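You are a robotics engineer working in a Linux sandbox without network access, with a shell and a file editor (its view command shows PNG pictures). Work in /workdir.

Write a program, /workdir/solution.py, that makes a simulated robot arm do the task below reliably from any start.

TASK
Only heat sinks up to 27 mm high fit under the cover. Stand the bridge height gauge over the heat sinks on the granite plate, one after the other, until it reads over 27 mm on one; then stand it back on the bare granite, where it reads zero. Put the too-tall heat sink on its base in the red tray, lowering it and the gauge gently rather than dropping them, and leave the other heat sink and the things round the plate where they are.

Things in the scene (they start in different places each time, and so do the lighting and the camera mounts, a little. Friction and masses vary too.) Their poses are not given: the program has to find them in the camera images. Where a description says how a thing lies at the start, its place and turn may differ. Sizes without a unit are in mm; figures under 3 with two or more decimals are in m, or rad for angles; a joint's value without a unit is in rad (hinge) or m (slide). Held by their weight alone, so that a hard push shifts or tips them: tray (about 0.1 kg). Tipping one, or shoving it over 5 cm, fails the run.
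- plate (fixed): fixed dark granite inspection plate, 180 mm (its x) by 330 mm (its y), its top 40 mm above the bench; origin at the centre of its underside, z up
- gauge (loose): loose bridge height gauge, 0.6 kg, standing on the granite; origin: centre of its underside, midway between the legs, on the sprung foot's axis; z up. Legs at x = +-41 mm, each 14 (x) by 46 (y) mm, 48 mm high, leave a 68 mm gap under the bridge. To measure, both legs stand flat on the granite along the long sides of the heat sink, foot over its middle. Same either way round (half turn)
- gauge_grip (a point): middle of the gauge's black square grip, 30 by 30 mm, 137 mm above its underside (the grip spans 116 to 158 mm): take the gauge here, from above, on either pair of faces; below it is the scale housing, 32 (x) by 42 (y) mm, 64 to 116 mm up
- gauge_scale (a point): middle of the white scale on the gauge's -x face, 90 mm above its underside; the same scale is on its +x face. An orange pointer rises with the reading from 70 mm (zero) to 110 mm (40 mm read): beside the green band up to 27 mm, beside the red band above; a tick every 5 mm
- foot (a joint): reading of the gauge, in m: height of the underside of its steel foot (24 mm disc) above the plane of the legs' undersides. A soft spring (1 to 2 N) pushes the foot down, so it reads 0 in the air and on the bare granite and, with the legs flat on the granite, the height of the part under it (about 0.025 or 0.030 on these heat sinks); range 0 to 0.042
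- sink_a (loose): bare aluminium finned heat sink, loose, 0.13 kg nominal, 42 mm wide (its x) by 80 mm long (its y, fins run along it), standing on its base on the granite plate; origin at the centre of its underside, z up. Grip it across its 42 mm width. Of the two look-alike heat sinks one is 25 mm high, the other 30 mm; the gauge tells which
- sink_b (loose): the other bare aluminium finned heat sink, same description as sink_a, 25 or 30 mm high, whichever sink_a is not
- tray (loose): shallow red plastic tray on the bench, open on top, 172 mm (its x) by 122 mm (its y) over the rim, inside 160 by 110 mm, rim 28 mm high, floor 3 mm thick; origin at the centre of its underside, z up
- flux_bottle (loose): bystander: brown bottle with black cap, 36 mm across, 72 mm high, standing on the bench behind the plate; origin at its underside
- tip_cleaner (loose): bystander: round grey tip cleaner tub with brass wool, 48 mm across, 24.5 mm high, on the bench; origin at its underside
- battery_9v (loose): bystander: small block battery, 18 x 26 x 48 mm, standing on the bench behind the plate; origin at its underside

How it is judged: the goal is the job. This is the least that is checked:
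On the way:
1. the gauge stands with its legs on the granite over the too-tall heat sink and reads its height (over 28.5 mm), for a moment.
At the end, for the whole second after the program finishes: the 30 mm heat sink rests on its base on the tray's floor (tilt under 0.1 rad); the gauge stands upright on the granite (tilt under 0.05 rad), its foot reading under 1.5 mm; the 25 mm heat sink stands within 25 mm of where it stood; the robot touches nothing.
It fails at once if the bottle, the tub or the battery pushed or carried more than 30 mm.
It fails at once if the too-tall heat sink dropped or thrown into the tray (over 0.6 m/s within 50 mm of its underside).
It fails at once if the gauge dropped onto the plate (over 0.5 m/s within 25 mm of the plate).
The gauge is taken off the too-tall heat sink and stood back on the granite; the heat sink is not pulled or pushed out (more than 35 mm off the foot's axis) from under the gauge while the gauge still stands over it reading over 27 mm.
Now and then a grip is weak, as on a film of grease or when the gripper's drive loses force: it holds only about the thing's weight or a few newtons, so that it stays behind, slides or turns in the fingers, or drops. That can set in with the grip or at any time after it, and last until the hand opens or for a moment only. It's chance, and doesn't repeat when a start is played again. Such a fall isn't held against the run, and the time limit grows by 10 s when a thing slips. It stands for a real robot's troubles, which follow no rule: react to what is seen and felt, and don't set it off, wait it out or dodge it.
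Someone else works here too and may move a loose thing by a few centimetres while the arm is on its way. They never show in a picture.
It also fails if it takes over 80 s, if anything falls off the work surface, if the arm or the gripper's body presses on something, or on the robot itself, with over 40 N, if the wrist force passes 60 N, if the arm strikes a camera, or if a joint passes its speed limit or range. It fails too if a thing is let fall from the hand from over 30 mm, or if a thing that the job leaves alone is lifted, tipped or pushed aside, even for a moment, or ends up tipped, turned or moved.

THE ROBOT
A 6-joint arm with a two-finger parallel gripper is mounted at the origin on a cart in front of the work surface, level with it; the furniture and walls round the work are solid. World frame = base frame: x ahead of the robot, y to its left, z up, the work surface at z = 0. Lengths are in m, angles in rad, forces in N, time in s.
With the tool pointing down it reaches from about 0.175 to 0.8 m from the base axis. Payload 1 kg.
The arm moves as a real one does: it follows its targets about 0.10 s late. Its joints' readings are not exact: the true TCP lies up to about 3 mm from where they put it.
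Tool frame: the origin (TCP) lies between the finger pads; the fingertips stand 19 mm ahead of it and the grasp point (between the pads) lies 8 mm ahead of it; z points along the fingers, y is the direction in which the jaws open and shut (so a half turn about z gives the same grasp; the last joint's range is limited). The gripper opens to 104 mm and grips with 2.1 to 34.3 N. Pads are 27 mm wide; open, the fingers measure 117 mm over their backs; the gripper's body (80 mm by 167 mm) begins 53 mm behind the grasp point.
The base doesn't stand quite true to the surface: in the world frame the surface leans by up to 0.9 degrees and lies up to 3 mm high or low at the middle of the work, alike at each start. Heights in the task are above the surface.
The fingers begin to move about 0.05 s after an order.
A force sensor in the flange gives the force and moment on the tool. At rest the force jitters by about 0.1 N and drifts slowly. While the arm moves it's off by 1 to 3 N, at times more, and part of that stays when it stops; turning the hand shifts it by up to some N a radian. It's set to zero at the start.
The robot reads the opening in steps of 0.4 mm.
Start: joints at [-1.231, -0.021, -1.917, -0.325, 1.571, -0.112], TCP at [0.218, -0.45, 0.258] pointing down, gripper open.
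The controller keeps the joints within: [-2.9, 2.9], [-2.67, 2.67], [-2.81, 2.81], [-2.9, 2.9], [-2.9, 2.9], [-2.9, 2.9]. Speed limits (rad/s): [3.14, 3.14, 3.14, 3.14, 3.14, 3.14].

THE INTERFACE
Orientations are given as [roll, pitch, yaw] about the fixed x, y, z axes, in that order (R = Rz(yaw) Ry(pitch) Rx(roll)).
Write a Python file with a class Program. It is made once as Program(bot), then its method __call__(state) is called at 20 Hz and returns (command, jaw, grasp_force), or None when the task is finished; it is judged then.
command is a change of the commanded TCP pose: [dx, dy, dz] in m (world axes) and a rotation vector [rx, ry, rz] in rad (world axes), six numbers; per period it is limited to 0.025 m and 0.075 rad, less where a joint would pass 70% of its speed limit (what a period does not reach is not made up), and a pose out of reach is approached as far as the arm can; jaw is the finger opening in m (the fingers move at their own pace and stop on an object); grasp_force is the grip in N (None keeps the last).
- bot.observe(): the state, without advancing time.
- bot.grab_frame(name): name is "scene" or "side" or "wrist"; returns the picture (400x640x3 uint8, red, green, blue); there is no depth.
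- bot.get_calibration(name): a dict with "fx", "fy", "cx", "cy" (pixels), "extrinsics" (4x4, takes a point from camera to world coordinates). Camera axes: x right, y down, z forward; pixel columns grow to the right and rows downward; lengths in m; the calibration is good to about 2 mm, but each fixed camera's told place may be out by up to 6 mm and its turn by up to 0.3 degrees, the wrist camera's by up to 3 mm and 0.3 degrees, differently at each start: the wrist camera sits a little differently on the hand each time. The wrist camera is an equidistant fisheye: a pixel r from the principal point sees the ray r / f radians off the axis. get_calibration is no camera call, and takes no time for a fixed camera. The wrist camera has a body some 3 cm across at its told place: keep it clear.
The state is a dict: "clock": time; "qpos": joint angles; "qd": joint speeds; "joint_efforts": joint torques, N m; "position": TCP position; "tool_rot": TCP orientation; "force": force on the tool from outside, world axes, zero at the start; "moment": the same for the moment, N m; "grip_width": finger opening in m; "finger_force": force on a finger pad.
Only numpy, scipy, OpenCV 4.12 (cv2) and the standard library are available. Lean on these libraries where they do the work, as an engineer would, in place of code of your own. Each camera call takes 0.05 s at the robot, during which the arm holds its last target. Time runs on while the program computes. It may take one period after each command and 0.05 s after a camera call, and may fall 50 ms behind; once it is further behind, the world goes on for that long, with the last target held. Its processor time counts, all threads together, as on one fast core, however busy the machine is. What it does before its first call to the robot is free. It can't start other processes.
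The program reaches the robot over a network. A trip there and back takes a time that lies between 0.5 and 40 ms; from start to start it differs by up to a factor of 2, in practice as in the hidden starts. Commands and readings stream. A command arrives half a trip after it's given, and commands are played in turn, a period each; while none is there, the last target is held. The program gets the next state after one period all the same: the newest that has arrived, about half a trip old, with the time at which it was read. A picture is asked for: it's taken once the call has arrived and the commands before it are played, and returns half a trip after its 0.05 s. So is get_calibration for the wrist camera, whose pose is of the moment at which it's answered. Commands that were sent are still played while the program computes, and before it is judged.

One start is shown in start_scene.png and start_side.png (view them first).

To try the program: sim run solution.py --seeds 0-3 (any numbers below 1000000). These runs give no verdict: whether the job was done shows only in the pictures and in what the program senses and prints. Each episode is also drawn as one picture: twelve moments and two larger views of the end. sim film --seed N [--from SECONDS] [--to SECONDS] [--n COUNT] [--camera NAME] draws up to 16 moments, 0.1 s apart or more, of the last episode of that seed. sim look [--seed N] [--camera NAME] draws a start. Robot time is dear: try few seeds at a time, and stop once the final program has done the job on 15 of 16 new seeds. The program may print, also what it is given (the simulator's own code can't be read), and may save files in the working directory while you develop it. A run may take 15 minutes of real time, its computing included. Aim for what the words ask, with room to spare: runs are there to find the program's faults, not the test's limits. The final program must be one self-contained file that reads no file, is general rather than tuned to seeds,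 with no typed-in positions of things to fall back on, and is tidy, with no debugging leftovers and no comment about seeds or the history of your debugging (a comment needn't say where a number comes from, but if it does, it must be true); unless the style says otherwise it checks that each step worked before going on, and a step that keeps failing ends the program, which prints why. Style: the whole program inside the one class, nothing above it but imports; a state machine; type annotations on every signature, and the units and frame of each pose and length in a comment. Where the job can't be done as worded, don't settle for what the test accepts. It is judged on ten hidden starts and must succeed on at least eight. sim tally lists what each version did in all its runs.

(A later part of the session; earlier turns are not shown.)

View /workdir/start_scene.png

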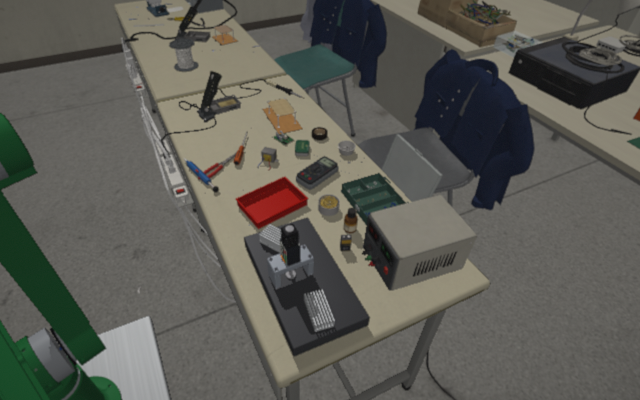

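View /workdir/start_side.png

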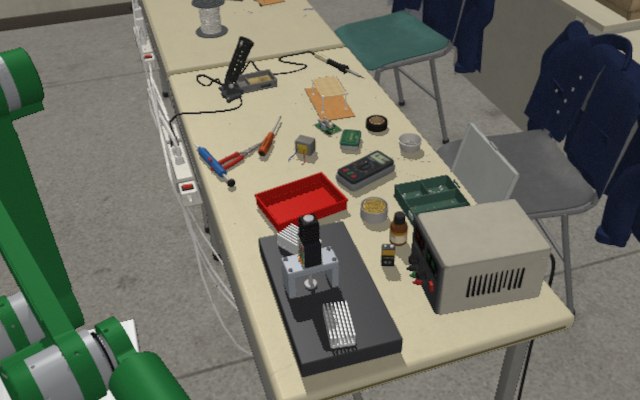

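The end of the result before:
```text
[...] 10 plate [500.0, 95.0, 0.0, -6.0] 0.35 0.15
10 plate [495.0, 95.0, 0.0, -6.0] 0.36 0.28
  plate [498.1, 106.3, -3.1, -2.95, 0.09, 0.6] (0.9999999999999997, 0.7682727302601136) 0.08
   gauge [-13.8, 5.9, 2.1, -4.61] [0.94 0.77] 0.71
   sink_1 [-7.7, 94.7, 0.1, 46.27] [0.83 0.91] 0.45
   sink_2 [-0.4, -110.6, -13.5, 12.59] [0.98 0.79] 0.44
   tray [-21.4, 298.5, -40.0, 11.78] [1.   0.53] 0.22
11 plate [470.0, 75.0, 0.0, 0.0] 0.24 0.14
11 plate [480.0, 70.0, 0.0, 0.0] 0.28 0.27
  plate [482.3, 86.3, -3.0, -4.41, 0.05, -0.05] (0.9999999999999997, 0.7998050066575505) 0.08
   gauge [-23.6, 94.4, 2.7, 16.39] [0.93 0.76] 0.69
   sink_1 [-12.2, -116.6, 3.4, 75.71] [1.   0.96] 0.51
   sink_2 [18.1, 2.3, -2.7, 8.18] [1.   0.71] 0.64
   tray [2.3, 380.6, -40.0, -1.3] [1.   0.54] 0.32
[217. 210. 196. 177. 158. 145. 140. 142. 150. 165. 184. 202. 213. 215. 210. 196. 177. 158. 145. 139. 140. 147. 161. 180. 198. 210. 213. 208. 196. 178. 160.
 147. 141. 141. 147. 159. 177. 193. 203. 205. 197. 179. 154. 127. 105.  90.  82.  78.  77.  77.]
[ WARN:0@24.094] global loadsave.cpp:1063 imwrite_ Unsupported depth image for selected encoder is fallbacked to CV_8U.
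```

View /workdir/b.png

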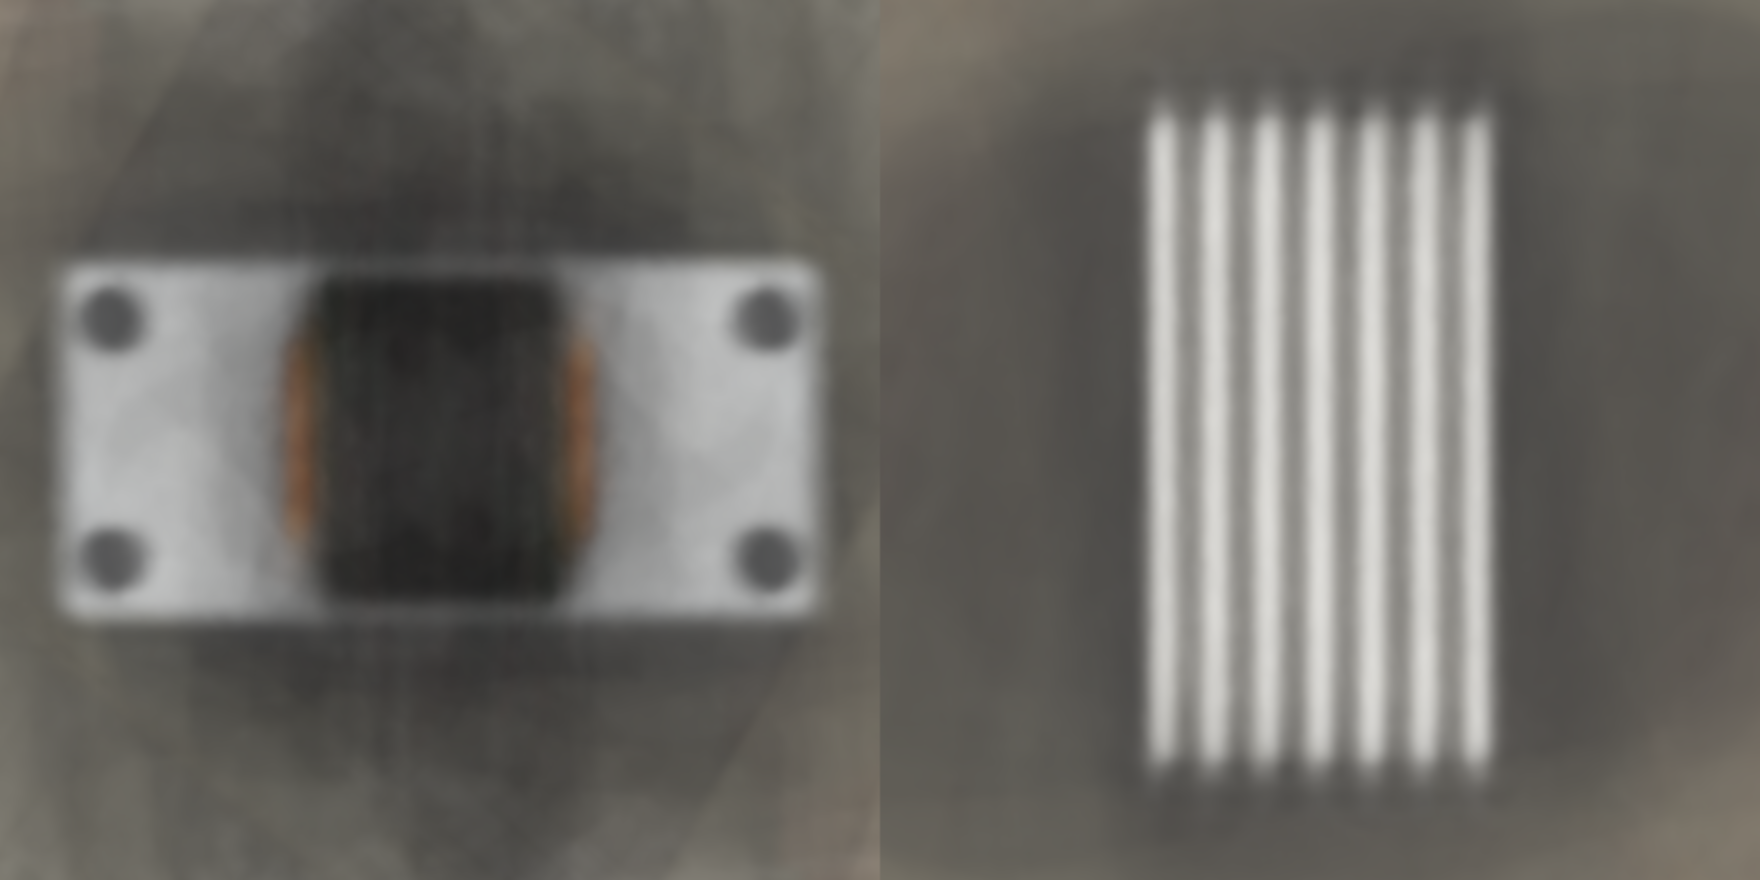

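```bash
cd /workdir; python3 - <<'E'
s=open('p_vision.py').read()
def rep(a,b):
    global s
    assert a in s,a
    s=s.replace(a,b)
rep("0.0066, 0.0012","0.0065, 0.0015")
rep("""        screws = np""","""        fin_ends = np.array([[fin * fin_pitch, end * 0.04, self.SINK_SIZE[2], 0, -end, 0]
                             for fin in range(-3, 4) for end in (-1, 1)])
        screws = np""")
rep("sink = join((fins, 0.6), (self.rectangle(self.SINK_SIZE, 0.002), 0.4))","""sink = join((fins, 0.5), (fins[np.abs(fins[:, 0]) > 0.02], 0.15), (fin_ends, 0.2),
                    (self.rectangle((*self.SINK_SIZE[:2], 0.002), 0.004), 0.15))""")
a=s.index("    def visible");b=s.index("        for pose, corners in solids")
s=s[:a]+'''    def solids(self, name: str, pose: np.ndarray, swell: float = 0.0) -> list[Program.Solid]:
        """The boxes that a thing on the plate fills at a world pose, grown by swell (m)."""
        sizes = {"gauge": (self.BRIDGE_SIZE, self.HOUSING_SIZE, self.GRIP_SIZE),
                 **dict.fromkeys(self.SINKS, (self.SINK_SIZE,))}.get(name, ())
        return [(pose, self.box(size) + [[-swell], [swell]]) for size in sizes]

    def solids_besides(self, name: str) -> list[Program.Solid]:
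        """The boxes of all the other things, grown so that their edges are masked too."""
        return [solid for other, pose in self.poses.items() if other != name
                for solid in self.solids(other, pose, 0.001 if other == "gauge" else 0.005)]

    def visible(self, view: Program.View, points: np.ndarray, solids: list[Program.Solid]) -> np.ndarray:
        """Which world points (m) are in the picture, hidden by neither the hand nor the solids."""
        pixels = self.project(view, points)
        seen = np.all((pixels > 2) & (pixels < np.array(view.grey.shape[::-1]) - 3), axis=-1)
'''+s[b:].replace("corners in solids","corners in view.hand + solids",1)
rep("centres, None)","centres, [])")
rep('''        gauge = None if name == "gauge" else self.poses.get("gauge")
''','')
rep("self.visible(view, points, gauge)","self.visible(view, points, self.solids_besides(name))")
a=s.index("        taken = ");b=s.index("        best_score, best = -np.inf, around")
s=s[:a]+s[b:]
rep("            scores[taken] = -np.inf\n","")
rep('pose if name == "gauge" else self.poses.get("gauge"))','self.solids(name, pose) + self.solids_besides(name))')
open('p_vision.py','w').write(s)
s=open('p_head.py').read()
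rep("list[tuple[np.ndarray, np.ndarray]]  # solids: (world pose, box in that frame), m","list[Program.Solid]  # the parts of the hand that block the view")
rep("""    Order = tuple[np.ndarray, float, float]
""","""    Order = tuple[np.ndarray, float, float]
    # World pose, and the lowest and highest corner of a box in that pose's frame, m
    Solid = tuple[np.ndarray, np.ndarray]
""")
s+='''    BODY_SIZE = (0.080, 0.167, 0.0)  # gripper's body, tool frame
    # Heights above a thing's underside, m
    GAUGE_TCP_HEIGHT = 0.143
    SINK_TCP_HEIGHT = 0.030
    TRAY_FLOOR = 0.003
    HEIGHT_LIMIT = 0.027

    CARRY_HEIGHT = 0.043  # m, the gauge's legs above the granite
    CRUISE_HEIGHT = 0.205  # m, TCP above the granite, where the fingertips clear the gauge
    CAMERA_OFFSET = 0.078  # m, wrist camera along tool x
    JAW_OPEN = 0.104  # m
    GRIP_FORCE = 28.0  # N
    PERIOD = 0.05  # s
    MIN_FOUND = 0.45  # share of the edges in sight that must be found for a thing to count as seen
    MAX_VISITS = 7  # per state

    def __init__(self, bot: Any) -> None:
        cv2.setNumThreads(1)
        self.bot = bot
        self.models = self.build_models()
        self.state = bot.observe()
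        self.target = self.tool_pose()  # commanded TCP pose, world frame
        self.jaw = self.JAW_OPEN  # commanded opening, m
        self.mount_error = np.zeros(3)  # true less told place of the wrist camera, its frame, m
        self.poses: dict[str, np.ndarray] = {}  # last known pose of each thing, world frame
        self.granite = np.eye(4)  # middle of the plate's top, world frame
        self.in_hand = np.eye(4)  # pose of the held thing, tool frame
        self.untested: list[str] = []  # heat sinks yet to be gauged, next first
        self.too_tall: str | None = None
        self.machine = self.run()

    def __call__(self, state: dict[str, Any]) -> Program.Order | None:
        self.state = state
        return next(self.machine, None)
'''
open('p_head.py','w').write(s)
E
cat > p_states.py <<'E'

    # ------------------------------------------------------------------ state machine

    def run(self) -> Generator[Program.Order, None, None]:
        """Steps through the states until the job is done or one of them keeps failing."""
        handlers = {
            self.State.FIND_PLATE: self.find_plate,
            self.State.SURVEY: self.survey,
            self.State.TAKE_GAUGE: self.take_gauge,
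            self.State.STAND_OVER_SINK: self.stand_over_sink,
            self.State.READ_GAUGE: self.read_gauge,
            self.State.PARK_GAUGE: self.park_gauge,
            self.State.CHECK_ZERO: self.check_zero,
            self.State.RECOVER_GAUGE: self.recover_gauge,
            self.State.TAKE_SINK: self.take_sink,
            self.State.PLACE_SINK: self.place_sink,
            self.State.CHECK_RESULT: self.check_result,
        }
        visits: Counter[Program.State] = Counter()
        current = self.State.FIND_PLATE
        try:
            while current is not self.State.DONE:
                visits[current] += 1
                if visits[current] > self.MAX_VISITS:
                    raise self.GiveUp("this step keeps failing")
                current = yield from handlers[current]()
            self.report("done")
        except self.GiveUp as reason:
            self.report(f"giving up in {current.name}: {reason}")

    def report(self, message: str) -> None:
        print(f"{self.state['clock']:5.1f} s: {message}")

    def setback(self, message: str, remedy: Program.State) -> Program.State:
        """Says what went wrong and hands on the state that deals with it."""
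        self.report(message)
        return remedy

    def find_plate(self) -> Generator[Program.Order, None, Program.State]:
        """Finds the plate roughly with a fixed camera."""
        for camera in ("scene", "side"):
            pose, score = self.find_dark_plate(self.look(camera))
            if score > 0.12:
                self.poses["plate"] = pose
                self.granite = pose @ self.make_pose(z=self.PLATE_SIZE[2])
                return self.State.SURVEY
        yield from self.wait(0.3)
        return self.setback("no plate in the fixed cameras' pictures", self.State.FIND_PLATE)

    def survey(self) -> Generator[Program.Order, None, Program.State]:
        """Locates everything, and the camera's mount, from three wrist views."""
        views = []
        outward = self.facing(self.granite, self.bearing(self.granite))
        # Camera x, y (m) and heading (rad), plate's frame with x away from the robot
        for x, y, yaw in ((-0.035, -0.09, -0.7), (0.06, 0.0, 0.0), (-0.035, 0.11, 0.6)):
            yield from self.move(self.viewpoint(outward @ self.make_pose(x, y, 0, yaw), 0.235))
            views.append(self.look())
        plate = self.search("plate", views, self.poses["plate"], (0.06, 0.06), 0.25, 0.003)
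        self.poses = {"plate": plate}
        plate, shift = self.refine("plate", views, plate, 0.005, 0.015, 0.003, (0.008, 0.005, 0.003, 0.002))
        views = [self.remounted(view, shift) for view in views]
        self.mount_error += shift
        self.poses["plate"] = plate
        self.granite = plate @ self.make_pose(z=self.PLATE_SIZE[2])
        for name in ("gauge", *self.SINKS):
            rough = self.search(name, views, self.granite, (0.085, 0.16), np.pi / 2, 0.0013)
            self.poses[name], _ = self.refine(name, views, rough, 0.003)
        self.poses["tray"] = self.search("tray", views, plate, (0.25, 0.45), np.pi / 2, 0.004)
        for name, pose in self.poses.items():
            if self.support(name, views, pose)[1] < (0.1 if name == "tray" else self.MIN_FOUND):
                return self.setback(f"{name} not clearly seen", self.State.SURVEY)
        # The one that looks taller goes first, but only the gauge decides.
        self.untested = sorted(self.SINKS, key=lambda sink: -self.height_of(self.poses[sink]))
        return self.State.TAKE_GAUGE

    def take_gauge(self) -> Generator[Program.Order, None, Program.State]:
        """Grips the gauge with a scale facing the wrist camera, and lifts it."""
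        self.jaw = self.JAW_OPEN
        if not (yield from self.approach("gauge", self.GAUGE_TCP_HEIGHT, (0.06, 0.0))):
            return self.setback("the gauge is not where it was", self.State.RECOVER_GAUGE)
        if not (yield from self.grip("gauge", self.GRIP_SIZE[1])):
            return self.setback("the fingers missed the gauge's grip", self.State.RECOVER_GAUGE)
        for rise in (0.01, self.CARRY_HEIGHT - 0.01):
            yield from self.move(self.raised(self.target, rise), 0.1)
            if not self.still_held("gauge", self.look()):
                return self.setback("the gauge slipped on lifting", self.State.RECOVER_GAUGE)
        return self.State.PARK_GAUGE if self.too_tall else self.State.STAND_OVER_SINK

    def stand_over_sink(self) -> Generator[Program.Order, None, Program.State]:
        """Stands the gauge astride the next heat sink."""
        return (yield from self.stand_gauge(self.plan_straddle, self.State.READ_GAUGE,
                                            self.State.STAND_OVER_SINK))

    def read_gauge(self) -> Generator[Program.Order, None, Program.State]:
        """Reads the free-standing gauge and judges the heat sink under it."""
        sink = self.untested[0]
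        reading = yield from self.take_reading()
        if reading is None or not 0.020 < reading < 0.035:
            return self.setback(f"no usable reading on {sink}", self.State.TAKE_GAUGE)
        self.report(f"the gauge reads {reading * 1000:.1f} mm on {sink}")
        if reading > self.HEIGHT_LIMIT:
            self.too_tall = sink
        else:
            self.untested.reverse()
        return self.State.TAKE_GAUGE

    def park_gauge(self) -> Generator[Program.Order, None, Program.State]:
        """Stands the gauge on bare granite, out of the hand's way."""
        return (yield from self.stand_gauge(self.plan_parking, self.State.CHECK_ZERO,
                                            self.State.PARK_GAUGE))

    def check_zero(self) -> Generator[Program.Order, None, Program.State]:
        """Checks that the parked gauge reads zero."""
        reading = yield from self.take_reading()
        if reading is None or abs(reading) > 0.005:
            return self.setback("the parked gauge does not read zero", self.State.RECOVER_GAUGE)
        self.report(f"the gauge reads {reading * 1000:.1f} mm on the granite")
        return self.State.TAKE_SINK

    def recover_gauge(self) -> Generator[Program.Order, None, Program.State]:
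        raise self.GiveUp("todo")
        yield

    def take_sink(self) -> Generator[Program.Order, None, Program.State]:
        """Grips the too-tall heat sink across its width and lifts it."""
        sink = self.too_tall
        yield from self.rise()
        self.jaw = self.plan_opening()
        if not (yield from self.approach(sink, self.SINK_TCP_HEIGHT, (0.175, 0.035, 0.0))):
            return self.setback("the heat sink is not where it was", self.State.CHECK_RESULT)
        if not (yield from self.grip(sink, self.SINK_SIZE[0])):
            return self.setback("the fingers missed the heat sink", self.State.CHECK_RESULT)
        yield from self.move(self.raised(self.target, 0.012), 0.1)
        if not self.still_held(sink, self.look()):
            return self.setback("the heat sink slipped on lifting", self.State.CHECK_RESULT)
        return self.State.PLACE_SINK

    def place_sink(self) -> Generator[Program.Order, None, Program.State]:
        """Carries the heat sink to the middle of the tray and lowers it to the floor."""
        sink = self.too_tall
        yield from self.rise()
        for height in (0.212, 0.05):
            spot = self.facing(self.poses["tray"], self.yaw_of(self.target)) @ self.make_pose(z=self.TRAY_FLOOR)
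            yield from self.move(self.raised(self.holding(spot), height), 0.25)
            view = self.look()
            if not self.still_held(sink, view):
                return self.setback("the heat sink slipped on the way", self.State.CHECK_RESULT)
            self.track("tray", view)
        yield from self.set_down(spot, 4.0)
        yield from self.release(0.07)
        self.poses[sink] = spot
        return self.State.CHECK_RESULT

    def check_result(self) -> Generator[Program.Order, None, Program.State]:
        yield from self.move(self.raised(self.target, 0.1))
        self.look()
        return self.State.DONE

    # ------------------------------------------------------------------ handling

    def approach(self, name: str, tcp_height: float, stops: tuple[float, ...]) -> Generator[Program.Order, None, bool]:
        """Brings the open hand round a thing, looking afresh at each stop (m above the grasp)."""
        def grasp() -> np.ndarray:
            return self.tool_over(self.poses[name], tcp_height)

        self.poses[name] = (self.facing(self.poses[name], self.yaw_of(self.target)) if name == "gauge"
                            else self.plan_sink_grasp())
        if self.height_of(self.target) < self.CRUISE_HEIGHT - 0.01:
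            stops = stops[-1:]
        for stop in stops:
            for _ in range(4):
                aim = grasp()
                if not (yield from self.move(self.raised(aim, stop), 0.25 if stop else 0.1, self.bump_guard(12.0))):
                    return False
                if name not in self.track_all(self.look(), ("gauge", *self.SINKS)):
                    return False
                if self.agree(aim, grasp(), 0.005 if stop else 0.002, 0.05):
                    break
            else:
                return False
        return True

    def grip(self, name: str, width: float) -> Generator[Program.Order, None, bool]:
        """Shuts the fingers on a thing and tells whether they stopped at its width (m)."""
        self.jaw = 0.0
        yield from self.await_fingers()
        self.in_hand = np.linalg.inv(self.tool_pose()) @ self.poses[name]
        return abs(self.state["grip_width"] - width) < 0.004

    def release(self, opening: float) -> Generator[Program.Order, None, None]:
        """Opens the fingers to opening (m)."""
        self.jaw = opening
        yield from self.await_fingers()

    def await_fingers(self) -> Generator[Program.Order, None, None]:
        """Holds the arm still until the fingers have stopped."""
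        yield from self.wait(0.15)
        for _ in range(20):
            before = self.state["grip_width"]
            yield from self.wait(0.1)
            if abs(self.state["grip_width"] - before) < 0.0006:
                return

    def hand_empty(self) -> bool:
        return self.state["grip_width"] < 0.024

    def still_held(self, name: str, view: Program.View) -> bool:
        """Whether the thing still sits in the fingers as it did; updates its pose if so."""
        expected = self.poses[name] = self.tool_pose() @ self.in_hand
        pose, _ = self.refine(name, [view], expected, 0.003, 0.01)
        if (self.hand_empty() or self.support(name, [view], pose)[1] < self.MIN_FOUND
                or not self.agree(pose, expected, 0.006, 0.08)):
            return False
        self.poses[name] = pose
        return True

    def stand_gauge(self, plan: Callable[[], np.ndarray], success: Program.State,
                    again: Program.State) -> Generator[Program.Order, None, Program.State]:
        """Carries the gauge to the planned world pose, checks the place, and stands it there."""
        spot = plan()
        yield from self.move(self.raised(self.holding(spot), self.CARRY_HEIGHT), 0.15, self.hand_empty)
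        view = self.look()
        if not self.still_held("gauge", view):
            return self.setback("the gauge slipped on the way", self.State.RECOVER_GAUGE)
        before = dict(self.poses)
        self.track_all(view, self.SINKS)
        if not all(self.agree(before[sink], self.poses[sink], 0.005, 0.1) for sink in self.SINKS):
            return self.setback("a heat sink is not quite where it was", again)
        if not (yield from self.set_down(spot, 7.0)):
            yield from self.move(self.raised(self.holding(spot), self.CARRY_HEIGHT), 0.1)
            return self.setback("the gauge did not meet the granite as expected", again)
        self.poses["gauge"] = spot
        yield from self.release(self.JAW_OPEN)
        return success

    def set_down(self, spot: np.ndarray, force: float) -> Generator[Program.Order, None, bool]:
        """Lowers the held thing to a world pose; true if it is borne up by force (N) there."""
        down = self.holding(spot)
        rest = self.state["force"][2]

        def borne() -> bool:
            return self.state["force"][2] - rest > force

        if not (yield from self.move(self.raised(down, 0.005), 0.06, borne, settle=0.1)):
            return False
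        return not (yield from self.move(self.raised(down, -0.008), 0.014, borne))

    def take_reading(self) -> Generator[Program.Order, None, float | None]:
        """Swings the open hand back for a squarer view of the scale and reads it (m)."""
        self.look()
        upright = self.target
        yield from self.move(self.nudged(upright, np.r_[0, 0, 0, -0.4 * upright[:3, 1]]))
        view = self.look()
        yield from self.move(upright, settle=0.0)
        return self.read_scale(view) if self.track("gauge", view) else None

    def read_scale(self, view: Program.View) -> float | None:
        """Reading (m) from the height of the orange pointer on the scale facing the camera."""
        zs, ys = np.arange(0.062, 0.116, 0.0002), np.linspace(-0.008, 0.008, 17)
        face = np.dstack([np.full((len(zs), len(ys)), 0.019), *np.meshgrid(ys, zs)])
        hsv = cv2.cvtColor(self.sample(view, view.rgb, self.to_world(self.poses["gauge"], face)), cv2.COLOR_RGB2HSV)
        orange = cv2.inRange(hsv, (7, 130, 60), (25, 255, 255)).mean(axis=1) > 180
        return float(np.median(zs[orange])) - 0.070 if orange.any() else None

    # ------------------------------------------------------------------ planning

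    def gap(self, outline: np.ndarray, pose: np.ndarray, size: tuple[float, float, float]) -> np.ndarray:
        """Least level distance (m) from each outline of world points to a box at a world pose."""
        beyond = np.abs(self.to_local(pose, outline)[..., :2]) - np.array(size[:2]) / 2
        distance = np.linalg.norm(np.maximum(beyond, 0), axis=-1) + np.minimum(beyond.max(axis=-1), 0)
        return distance.min(axis=-1)

    def outlines(self, poses: np.ndarray, size: tuple[float, float, float], x: float = 0.0) -> np.ndarray:
        """World points (m) round a box at x (m) in the frame of each of a stack of world poses."""
        corners = self.box(size)[:, :2]
        points = np.vstack([self.rectangle((*size[:2], 0.0), 0.012)[:, :3],
                            [[a, b, 0] for a in corners[:, 0] for b in corners[:, 1]]]) + [x, 0, 0]
        return points @ np.swapaxes(poses[..., :3, :3], -1, -2) + poses[..., None, :3, 3]

    def edge_margin(self, outline: np.ndarray) -> np.ndarray:
        """How far (m) each outline of world points stays inside the edge of the granite."""
        inside = np.array(self.PLATE_SIZE[:2]) / 2 - np.abs(self.to_local(self.granite, outline)[..., :2])
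        return inside.min(axis=(-2, -1))

    def other_sink(self, sink: str) -> np.ndarray:
        """World pose of the heat sink that is not the one named."""
        return self.poses[self.SINKS[1 - self.SINKS.index(sink)]]

    def plan_straddle(self) -> np.ndarray:
        """World pose for the gauge over the next heat sink, off centre only if the legs need room."""
        sink = self.untested[0]
        centre = self.facing(self.resting(self.poses[sink]), self.yaw_of(self.target))
        shifts = np.mgrid[-0.006:0.006:7j, -0.016:0.016:9j, 0:1, -0.12:0.12:5j].reshape(4, -1).T
        spots = np.array([centre @ self.make_pose(*shift) for shift in shifts])
        legs = np.hstack([self.outlines(spots, (0.014, 0.046, 0.0), x) for x in (-0.041, 0.041)])
        room = np.min([self.gap(legs, centre, self.SINK_SIZE), self.edge_margin(legs) + 0.005,
                       self.gap(legs, self.other_sink(sink), self.SINK_SIZE)], axis=0)
        return spots[np.argmax(np.minimum(room, 0.01) - np.abs(shifts) @ [0.1, 0.1, 0, 0.005])]

    def hand_room(self, grasp: np.ndarray, gauges: np.ndarray) -> np.ndarray:
        """Room (m) between the hand on a heat sink at a world pose and the gauge at world poses."""
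        towers, bridges = (self.outlines(gauges, size) for size in (self.HOUSING_SIZE, self.BRIDGE_SIZE))
        return np.min([self.gap(towers, grasp, self.BODY_SIZE),
                       self.gap(towers, grasp @ self.make_pose(0.065), (0.07, 0.05, 0.0)),  # camera
                       self.gap(bridges, grasp, (0.035, 0.13, 0.0))], axis=0)  # fingers

    def plan_parking(self) -> np.ndarray:
        """World pose for the gauge on bare granite, clear of the hand that takes the heat sink."""
        places = np.mgrid[-0.06:0.06:13j, -0.135:0.135:28j, 0:1, 0:np.pi:np.pi / 12].reshape(4, -1).T
        spots = self.granite @ np.array([self.make_pose(*place) for place in places])
        bridges = self.outlines(spots, self.BRIDGE_SIZE)
        hand = np.max([self.hand_room(grasp, spots) for grasp in self.ways_round(self.poses[self.too_tall])], axis=0)
        rooms = np.array([hand - 0.005, 1.5 * self.edge_margin(bridges),
                          *(self.gap(bridges, self.poses[sink], self.SINK_SIZE) for sink in self.SINKS)])
        here = self.poses["gauge"]
        effort = (np.linalg.norm(spots[:, :2, 3] - here[:2, 3], axis=1)
                  + 0.06 * np.arccos(np.minimum(np.abs(spots[:, :3, 0] @ here[:3, 0]), 1)))
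        best = np.argmax(np.minimum(rooms.min(axis=0), 0.03) - 0.03 * effort)
        if rooms[:, best].min() < 0.002:
            raise self.GiveUp("no room for the gauge on the granite")
        return self.facing(spots[best], self.yaw_of(self.target))

    def plan_sink_grasp(self) -> np.ndarray:
        """World pose of the too-tall heat sink, the way round that keeps the hand off the gauge."""
        return max(self.ways_round(self.poses[self.too_tall]),
                   key=lambda way: min(self.hand_room(way, self.poses["gauge"]), 0.04)
                   + 0.002 * way[:3, 0] @ self.target[:3, 0])

    def plan_opening(self) -> float:
        return 0.066

    def bearing(self, pose: np.ndarray) -> float:
        """Direction (rad) of a world pose's origin from the robot's base."""
        return float(np.arctan2(pose[1, 3], pose[0, 3]))

    def wrist_turn(self, pose: np.ndarray) -> float:
        """Heading (rad) of a world pose relative to its direction from the base."""
        return self.yaw_of(self.make_pose(yaw=-self.bearing(pose)) @ pose)

    def ways_round(self, pose: np.ndarray) -> list[np.ndarray]:
        """The world pose and its half turn, as far as the last joint can line up with them."""
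        return [way for way in (pose, pose @ self.make_pose(yaw=np.pi)) if abs(self.wrist_turn(way)) < 2.4]

    def facing(self, pose: np.ndarray, heading: float) -> np.ndarray:
        """The way round of a world pose that takes the least turning from a heading (rad)."""
        return min(self.ways_round(pose), key=lambda way: abs(self.yaw_of(way) - heading))

    def height_of(self, pose: np.ndarray) -> float:
        """Height (m) of a world pose above the plane of the granite."""
        return float(self.to_local(self.granite, pose[:3, 3])[2])

    def resting(self, pose: np.ndarray, height: float = 0.0) -> np.ndarray:
        """The world pose stood upright at a height (m) above the plane of the granite."""
        local = np.linalg.inv(self.granite) @ pose
        return self.granite @ self.make_pose(*local[:2, 3], height, self.yaw_of(local))

    def raised(self, pose: np.ndarray, rise: float) -> np.ndarray:
        """The world pose lifted by rise (m), square to the granite."""
        return self.make_pose(*rise * self.granite[:3, 2]) @ pose

    def tool_over(self, pose: np.ndarray, height: float) -> np.ndarray:
        """World pose of the TCP pointing down a world pose's z axis from a height (m)."""
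        return pose @ self.make_pose(z=height) @ np.diag([1.0, -1.0, -1.0, 1.0])

    def viewpoint(self, pose: np.ndarray, height: float) -> np.ndarray:
        """World pose of the TCP, at a height (m), that puts the camera over a world pose."""
        return self.tool_over(pose @ self.make_pose(-self.CAMERA_OFFSET), height)

    def holding(self, pose: np.ndarray) -> np.ndarray:
        """World pose of the TCP that puts the held thing at a world pose."""
        return pose @ np.linalg.inv(self.in_hand)

    def agree(self, first: np.ndarray, second: np.ndarray, distance: float, angle: float) -> bool:
        """Whether two world poses are within a distance (m) and an angle (rad) of each other."""
        step = self.step_between(first, second)
        return bool(np.linalg.norm(step[:3]) < distance and np.linalg.norm(step[3:]) < angle)

    # ------------------------------------------------------------------ motion

    def wait(self, duration: float) -> Generator[Program.Order, None, None]:
        """Holds the target for duration (s)."""
        for _ in range(round(duration / self.PERIOD)):
            yield np.zeros(6), self.jaw, self.GRIP_FORCE

    def move(self, goal: np.ndarray, speed: float = 0.4, guard: Callable[[], bool] | None = None,
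             settle: float = 0.25) -> Generator[Program.Order, None, bool]:
        """Moves the TCP straight to a world pose at a peak speed (m/s), then rests for settle (s).

        Stops where it is, and returns false, as soon as the guard fires.
        """
        start = self.target
        # The heading is swept apart from the tilt, so it never wraps through the last joint's stop.
        sweep = (self.bearing(goal) + self.wrist_turn(goal)) - (self.bearing(start) + self.wrist_turn(start))
        spin = np.r_[np.zeros(5), sweep]
        rest = self.step_between(start, self.nudged(goal, -spin))
        distance, angle = np.linalg.norm(rest[:3]), np.linalg.norm((rest + spin)[3:])
        duration = max(1.5 * distance / speed, 1.5 * angle / 1.3, np.sqrt(6 * distance / 1.5), 0.25)
        for phase in np.linspace(0, 1, int(duration / self.PERIOD) + 2)[1:]:
            share = phase ** 2 * (3 - 2 * phase)
            stopped = guard is not None and guard()
            pose = self.tool_pose() if stopped else self.nudged(self.nudged(start, share * rest), share * spin)
            step, self.target = self.step_between(self.target, pose), pose
            yield step, self.jaw, self.GRIP_FORCE
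            if stopped:
                yield from self.wait(0.1)
                return False
        yield from self.wait(settle)
        if settle > 0.2 and not self.agree(self.target, self.tool_pose(), 0.002, 0.01):
            self.target = self.tool_pose()
        return True

    def bump_guard(self, force: float) -> Callable[[], bool]:
        """A guard that fires when the wrist force has changed by more than force (N)."""
        rest = np.array(self.state["force"])
        return lambda: bool(np.linalg.norm(self.state["force"] - rest) > force)

    def rise(self) -> Generator[Program.Order, None, None]:
        """Lifts the hand straight up until it clears everything on the plate."""
        short = self.CRUISE_HEIGHT - self.height_of(self.target)
        if short > 0.003:
            yield from self.move(self.raised(self.target, short), 0.25, settle=0.0)

    # ------------------------------------------------------------------ tracking

    def look(self, camera: str = "wrist") -> Program.View:
        return self.make_view(self.bot.grab_frame(camera), self.bot.get_calibration(camera), camera == "wrist")

    def track(self, name: str, view: Program.View) -> bool:
        """Looks for a standing thing near its last pose, and updates that if it is seen."""
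        around = self.resting(self.poses[name], -self.PLATE_SIZE[2] if name == "tray" else 0.0)
        rough = self.search(name, [view], around, (0.06, 0.06), 0.5, 0.002 if name == "tray" else 0.001)
        pose, _ = self.refine(name, [view], rough, 0.001)
        in_sight, found = self.support(name, [view], pose)
        if in_sight < 0.15 or found < self.MIN_FOUND:
            return False
        self.poses[name] = pose
        return True

    def track_all(self, view: Program.View, names: tuple[str, ...]) -> list[str]:
        """Tracks those of the things that should be in sight; returns the ones seen."""
        return [name for name in names
                if self.support(name, [view], self.poses[name])[0] > 0.15 and self.track(name, view)]
E
cat > dbg.py <<'E'


import pickle as _pk, os as _os, time as _t
_P=Program
def _f(T): return '(%.1f %.1f %.1f | %.1f %.1f %.1f)'%(*(T[:3,3]*1000),*Rotation.from_matrix(T[:3,:3]).as_euler('ZYX',degrees=True))
class Program(_P):
    def __init__(s,bot):
        s.V=[];s.L=[];s.T=[]
        super().__init__(bot)
    def p(s,*a): s.T.append('%5.1f '%s.state['clock']+' '.join(map(str,a)))
    def report(s,m): s.p('##',m); super().report(m)
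    def rel(s,T): return _f(np.linalg.inv(s.granite)@T)
    def __call__(s,st):
        try: r=super().__call__(st)
        except Exception:
            import traceback; print(traceback.format_exc()); r=None
        s.L.append((st,s.target.copy(),s.jaw))
        if r is None or len(s.L)%10==0:
            with open('d/run_%s.pkl'%_SEED,'ab') as f: _pk.dump((s.V,s.L,s.T),f)
            s.V=[];s.L=[];s.T=[]
        return r
    def make_view(s,rgb,cal,w):
        s.n=getattr(s,'n',-1)+1
        s.V.append((rgb,cal,w,s.state,dict(s.poses),s.granite,s.mount_error.copy())); s.p('view',s.n,'tool',s.rel(s.tool_pose()),'err',(s.step_between(s.target,s.tool_pose())*1000).round(1),'F',s.state['force'].round(1))
        return super().make_view(rgb,cal,w)
    def refine(s,name,views,pose,*a,**k):
        r=super().refine(name,views,pose,*a,**k)
        s.p('    fit',name,s.rel(r[0]),np.round(s.support(name,[s.remounted(v,r[1]) for v in views],r[0]),2),*((_f(r[0]),(r[1]*1000).round(1)) if name=='plate' else ()))
        return r
E
cat > go.sh <<'E'
#!/bin/bash
# usage: go.sh seeds...
[ -f p_head.py ] && cat p_head.py p_states.py p_vision.py > solution.py
for s in "$@"; do rm -f d/run_$s.pkl; (cat solution.py; echo "_SEED=$s"; cat dbg.py $EXTRA) > dev.py; sim run dev.py --seeds $s | grep -v '^1 run'; done
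E
chmod +x go.sh
cat >> u.py <<'E'
def load(s):
    V,L,T=[],[],[]
    with open(f'd/run_{s}.pkl','rb') as f:
        while True:
            try: a,b,c=pickle.load(f)
            except EOFError: break
            V+=a;L+=b;T+=c
    return V,L,T
def sheet(ims,n=3,fn='a.png'):
    ims=list(ims)
    while len(ims)%n: ims.append(ims[0]*0)
    cv2.imwrite(fn,np.vstack([np.hstack(ims[i:i+n]) for i in range(0,len(ims),n)])[...,::-1])
if __name__=='__main__':
    import sys
    V,L,T=load(sys.argv[1])
    if len(sys.argv)==2: print('\n'.join(T))
    elif sys.argv[2]=='f':
        for st,t,j in L:
            if float(sys.argv[3])<st['clock']<float(sys.argv[4]): print('%.2f'%st['clock'],(st['position']*1000).round(1),round(t[2,3]*1000,1),st['force'].round(1),j,round(st['grip_width']*1000,1),round(st['finger_force'],1))
    else: sheet([V[int(i)][0] for i in sys.argv[2:]])
E
./go.sh 0; python3 u.py 0
```

```text
seed 0: ran (35.93 s, 6.5 s of it while the program computed)
  peaks (forces smoothed over 0.04 s; joint_speed as a share of its limit): {'wrist_N': 46.45, 'joint_speed': 0.51}
  printed:
     18.9 s: the gauge reads 31.3 mm on sink_2
     23.8 s: a heat sink is not quite where it was
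     29.1 s: the gauge reads 1.2 mm on the granite
     33.6 s: the heat sink is not where it was
     34.5 s: done
seed 0 drawn, picture: /workdir/pics/film_21_0.png
  0.0 view 0 tool (218.8 -447.3 254.8 | -64.0 0.5 -179.9) err [0. 0. 0. 0. 0. 0.] F [0. 0. 0.]
  2.3 view 1 tool (-95.8 -41.9 237.3 | -40.2 -0.4 179.8) err [0. 0. 0. 0. 0. 0.] F [-2.5  0.1 -0.5]
  3.5 view 2 tool (-17.4 -0.6 235.3 | 0.0 -0.0 -180.0) err [ 0.6 -0.6  0.3  0.4 -0.7  0.6] F [-5.7 -1.4 -0.2]
  4.6 view 3 tool (-98.2 65.8 235.9 | 34.4 -0.1 -180.0) err [ 1.2 -0.2  0.9  1.1 -1.4  0. ] F [-5.8 -4.7 -0.1]
  4.6     fit plate (-2.7 12.5 -41.0 | -4.5 0.2 0.4) [0.92 0.95] (472.3 92.5 -1.0 | -4.5 0.2 0.4) [-1.2 -1.3 -0.7]
  4.6     fit gauge (12.5 -7.6 2.7 | -18.9 -0.0 0.0) [0.86 0.91]
  4.6     fit sink_1 (14.3 104.2 0.7 | -9.3 -0.0 0.0) [0.86 0.9 ]
  4.6     fit sink_2 (-45.0 -88.7 5.1 | 8.0 -0.0 0.0) [0.89 0.77]
  8.4 view 4 tool (13.0 -9.6 205.8 | -19.2 -0.1 179.9) err [0. 0. 0. 0. 0. 0.] F [-4.  -0.6  0. ]
  8.4     fit gauge (11.6 -8.4 0.3 | -18.3 0.0 -0.0) [0.64 0.94]
  8.4     fit sink_1 (14.6 104.2 -0.0 | -9.2 0.0 -0.0) [0.85 1.  ]
  8.4     fit sink_2 (-46.4 -90.6 0.5 | 8.0 -0.0 0.0) [0.9  0.81]
 10.3 view 5 tool (12.1 -7.1 143.8 | -18.0 -0.0 -179.9) err [ 0.5  1.3  0.5  1.7 -1.3  3.6] F [-3.4 -0.8  0. ]
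 10.3     fit gauge (11.9 -9.1 0.4 | -18.6 -0.0 0.0) [0.62 0.87]
 10.3     fit sink_1 (14.5 103.3 -0.1 | -9.2 0.0 -0.0) [0.73 0.97]
 10.3     fit sink_2 (-47.1 -90.9 0.5 | 7.8 -0.0 0.0) [0.75 0.77]
 12.1 view 6 tool (10.4 -5.2 151.6 | -17.8 0.3 -179.9) err [0. 0. 0. 0. 0. 0.] F [-3.4 -0.6 -6.2]
 12.1     fit gauge (11.3 -5.4 10.8 | -18.4 0.1 0.0) [0.62 0.95]
 13.0 view 7 tool (11.8 -6.8 186.6 | -18.0 0.0 -179.9) err [0. 0. 0. 0. 0. 0.] F [-3.3 -0.9 -6. ]
 13.0     fit gauge (12.9 -7.2 45.3 | -18.6 -0.2 -0.0) [0.62 0.97]
 14.4 view 8 tool (-40.1 -97.2 186.9 | 4.9 -0.1 -179.9) err [ 0.5 -0.8  0.7  0.6 -1.6 -0.8] F [-5.  -1.8 -6.2]
 14.4     fit gauge (-38.6 -96.6 45.7 | 4.5 -0.3 -0.1) [0.62 0.95]
 14.4     fit sink_1 (12.5 104.9 0.2 | -9.2 -0.0 0.0) [0.92 0.95]
 14.4     fit sink_2 (-48.2 -88.4 0.1 | 7.8 -0.0 0.0) [0.22 0.98]
 17.5 view 9 tool (-40.1 -94.8 143.2 | 5.0 -0.2 -179.7) err [-0.   2.1 -0.4  3.5  0.3  3.8] F [-5.3 -2.1 -0.7]
 18.4 view 10 tool (-39.8 -96.3 144.1 | 4.8 22.6 -179.8) err [ 0.1  0.6  0.4  1.7 -2.4 -0.5] F [-4.8 -2.2  1.5]
 18.9     fit gauge (-39.4 -97.6 0.5 | 5.2 0.0 -0.0) [0.64 0.51]
 18.9 ## the gauge reads 31.3 mm on sink_2
 19.6 view 11 tool (-39.6 -97.5 143.6 | 5.3 -0.0 -180.0) err [-0.2  0.1  0.1  0.5 -0.7  0.2] F [-4.7 -1.2 -0. ]
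 19.6     fit gauge (-39.1 -97.8 0.3 | 4.9 -0.0 0.0) [0.62 0.8 ]
 19.6     fit sink_1 (12.9 104.5 0.2 | -9.2 -0.0 0.0) [0.92 1.  ]
 19.6     fit sink_2 (-48.0 -88.7 0.2 | 8.4 0.0 -0.0) [0.32 0.74]
 21.2 view 12 tool (-40.0 -97.7 152.4 | 5.3 0.2 180.0) err [-0.6 -0.1 -1.1 -0.6  3.1  1.4] F [-5.6 -1.7 -4.3]
 21.2     fit gauge (-39.4 -97.9 11.3 | 5.2 -0.0 -0.1) [0.62 0.9 ]
 22.1 view 13 tool (-39.6 -97.0 186.0 | 5.3 0.1 -179.8) err [-0.2  0.6 -0.5  2.6  1.1  0.2] F [-5.4 -1.6 -6.2]
 22.1     fit gauge (-39.4 -97.1 43.6 | 5.6 0.1 0.0) [0.62 0.98]
 23.8 view 14 tool (29.9 15.0 186.1 | 0.3 -0.0 180.0) err [ 0.1 -0.2 -0.  -0.9 -0.4 -0.1] F [-4.9 -1.8 -6. ]
 23.8     fit gauge (30.3 14.5 43.1 | 0.5 -0.0 -0.0) [0.62 1.  ]
 23.8     fit sink_1 (14.8 102.1 0.0 | -9.2 0.0 -0.0) [0.92 0.99]
 23.8     fit sink_2 (-46.8 -93.8 0.4 | 7.9 -0.0 0.0) [0.78 0.77]
 23.8 ## a heat sink is not quite where it was
 24.8 view 15 tool (29.9 14.9 186.2 | 0.3 -0.0 179.9) err [ 0.1 -0.2  0.1 -1.1 -0.4  0.1] F [-5.1 -1.1 -6. ]
 24.8     fit gauge (30.2 14.9 43.1 | 0.6 0.0 -0.0) [0.62 1.  ]
 24.8     fit sink_1 (14.7 102.7 0.0 | -9.2 0.0 -0.0) [0.92 0.99]
 24.8     fit sink_2 (-46.8 -93.2 0.4 | 8.0 0.0 -0.0) [0.78 0.77]
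 27.7 view 16 tool (30.9 15.6 146.4 | 0.3 -0.3 -179.9) err [ 0.4  0.2  0.5  0.4 -1.5  0.7] F [-4.8 -1.2 -0.3]
 28.6 view 17 tool (30.6 14.3 146.2 | 0.2 22.6 -179.9) err [ 0.1 -1.1  0.2  0.  -1.6 -1.4] F [-4.6 -1.9  1.3]
 29.1     fit gauge (29.6 16.6 0.3 | 0.4 0.0 -0.0) [0.63 0.66]
 29.1 ## the gauge reads 1.2 mm on the granite
 30.9 view 18 tool (-46.4 -94.1 205.7 | 7.9 -0.0 180.0) err [ 0.3 -0.9  0.3 -0.3 -0.7 -1. ] F [-5.  -1.8  0.3]
 30.9     fit gauge (28.5 19.2 0.1 | 0.4 -0.0 0.0) [0.95 0.89]
 30.9     fit sink_1 (13.5 110.2 0.0 | -9.3 -0.0 0.0) [0.46 0.82]
 30.9     fit sink_2 (-47.8 -88.9 0.8 | 7.9 -0.0 0.0) [0.9  0.89]
 32.6 view 19 tool (-47.7 -88.3 66.3 | 8.0 -0.1 -180.0) err [ 0.1  0.6  0.5  0.9 -1.   1.3] F [-5.2 -2.8  0.1]
 32.6     fit gauge (29.2 18.0 0.2 | 0.2 -0.0 0.0) [0.6  0.78]
 32.6     fit sink_2 (-47.7 -91.1 1.3 | 8.0 0.0 -0.0) [0.75 0.87]
 33.6 ## the heat sink is not where it was
 34.5 view 20 tool (-46.7 -89.7 148.2 | 7.9 -0.3 180.0) err [0. 0. 0. 0. 0. 0.] F [-5.5 -1.7  0.2]
 34.5 ## done
```

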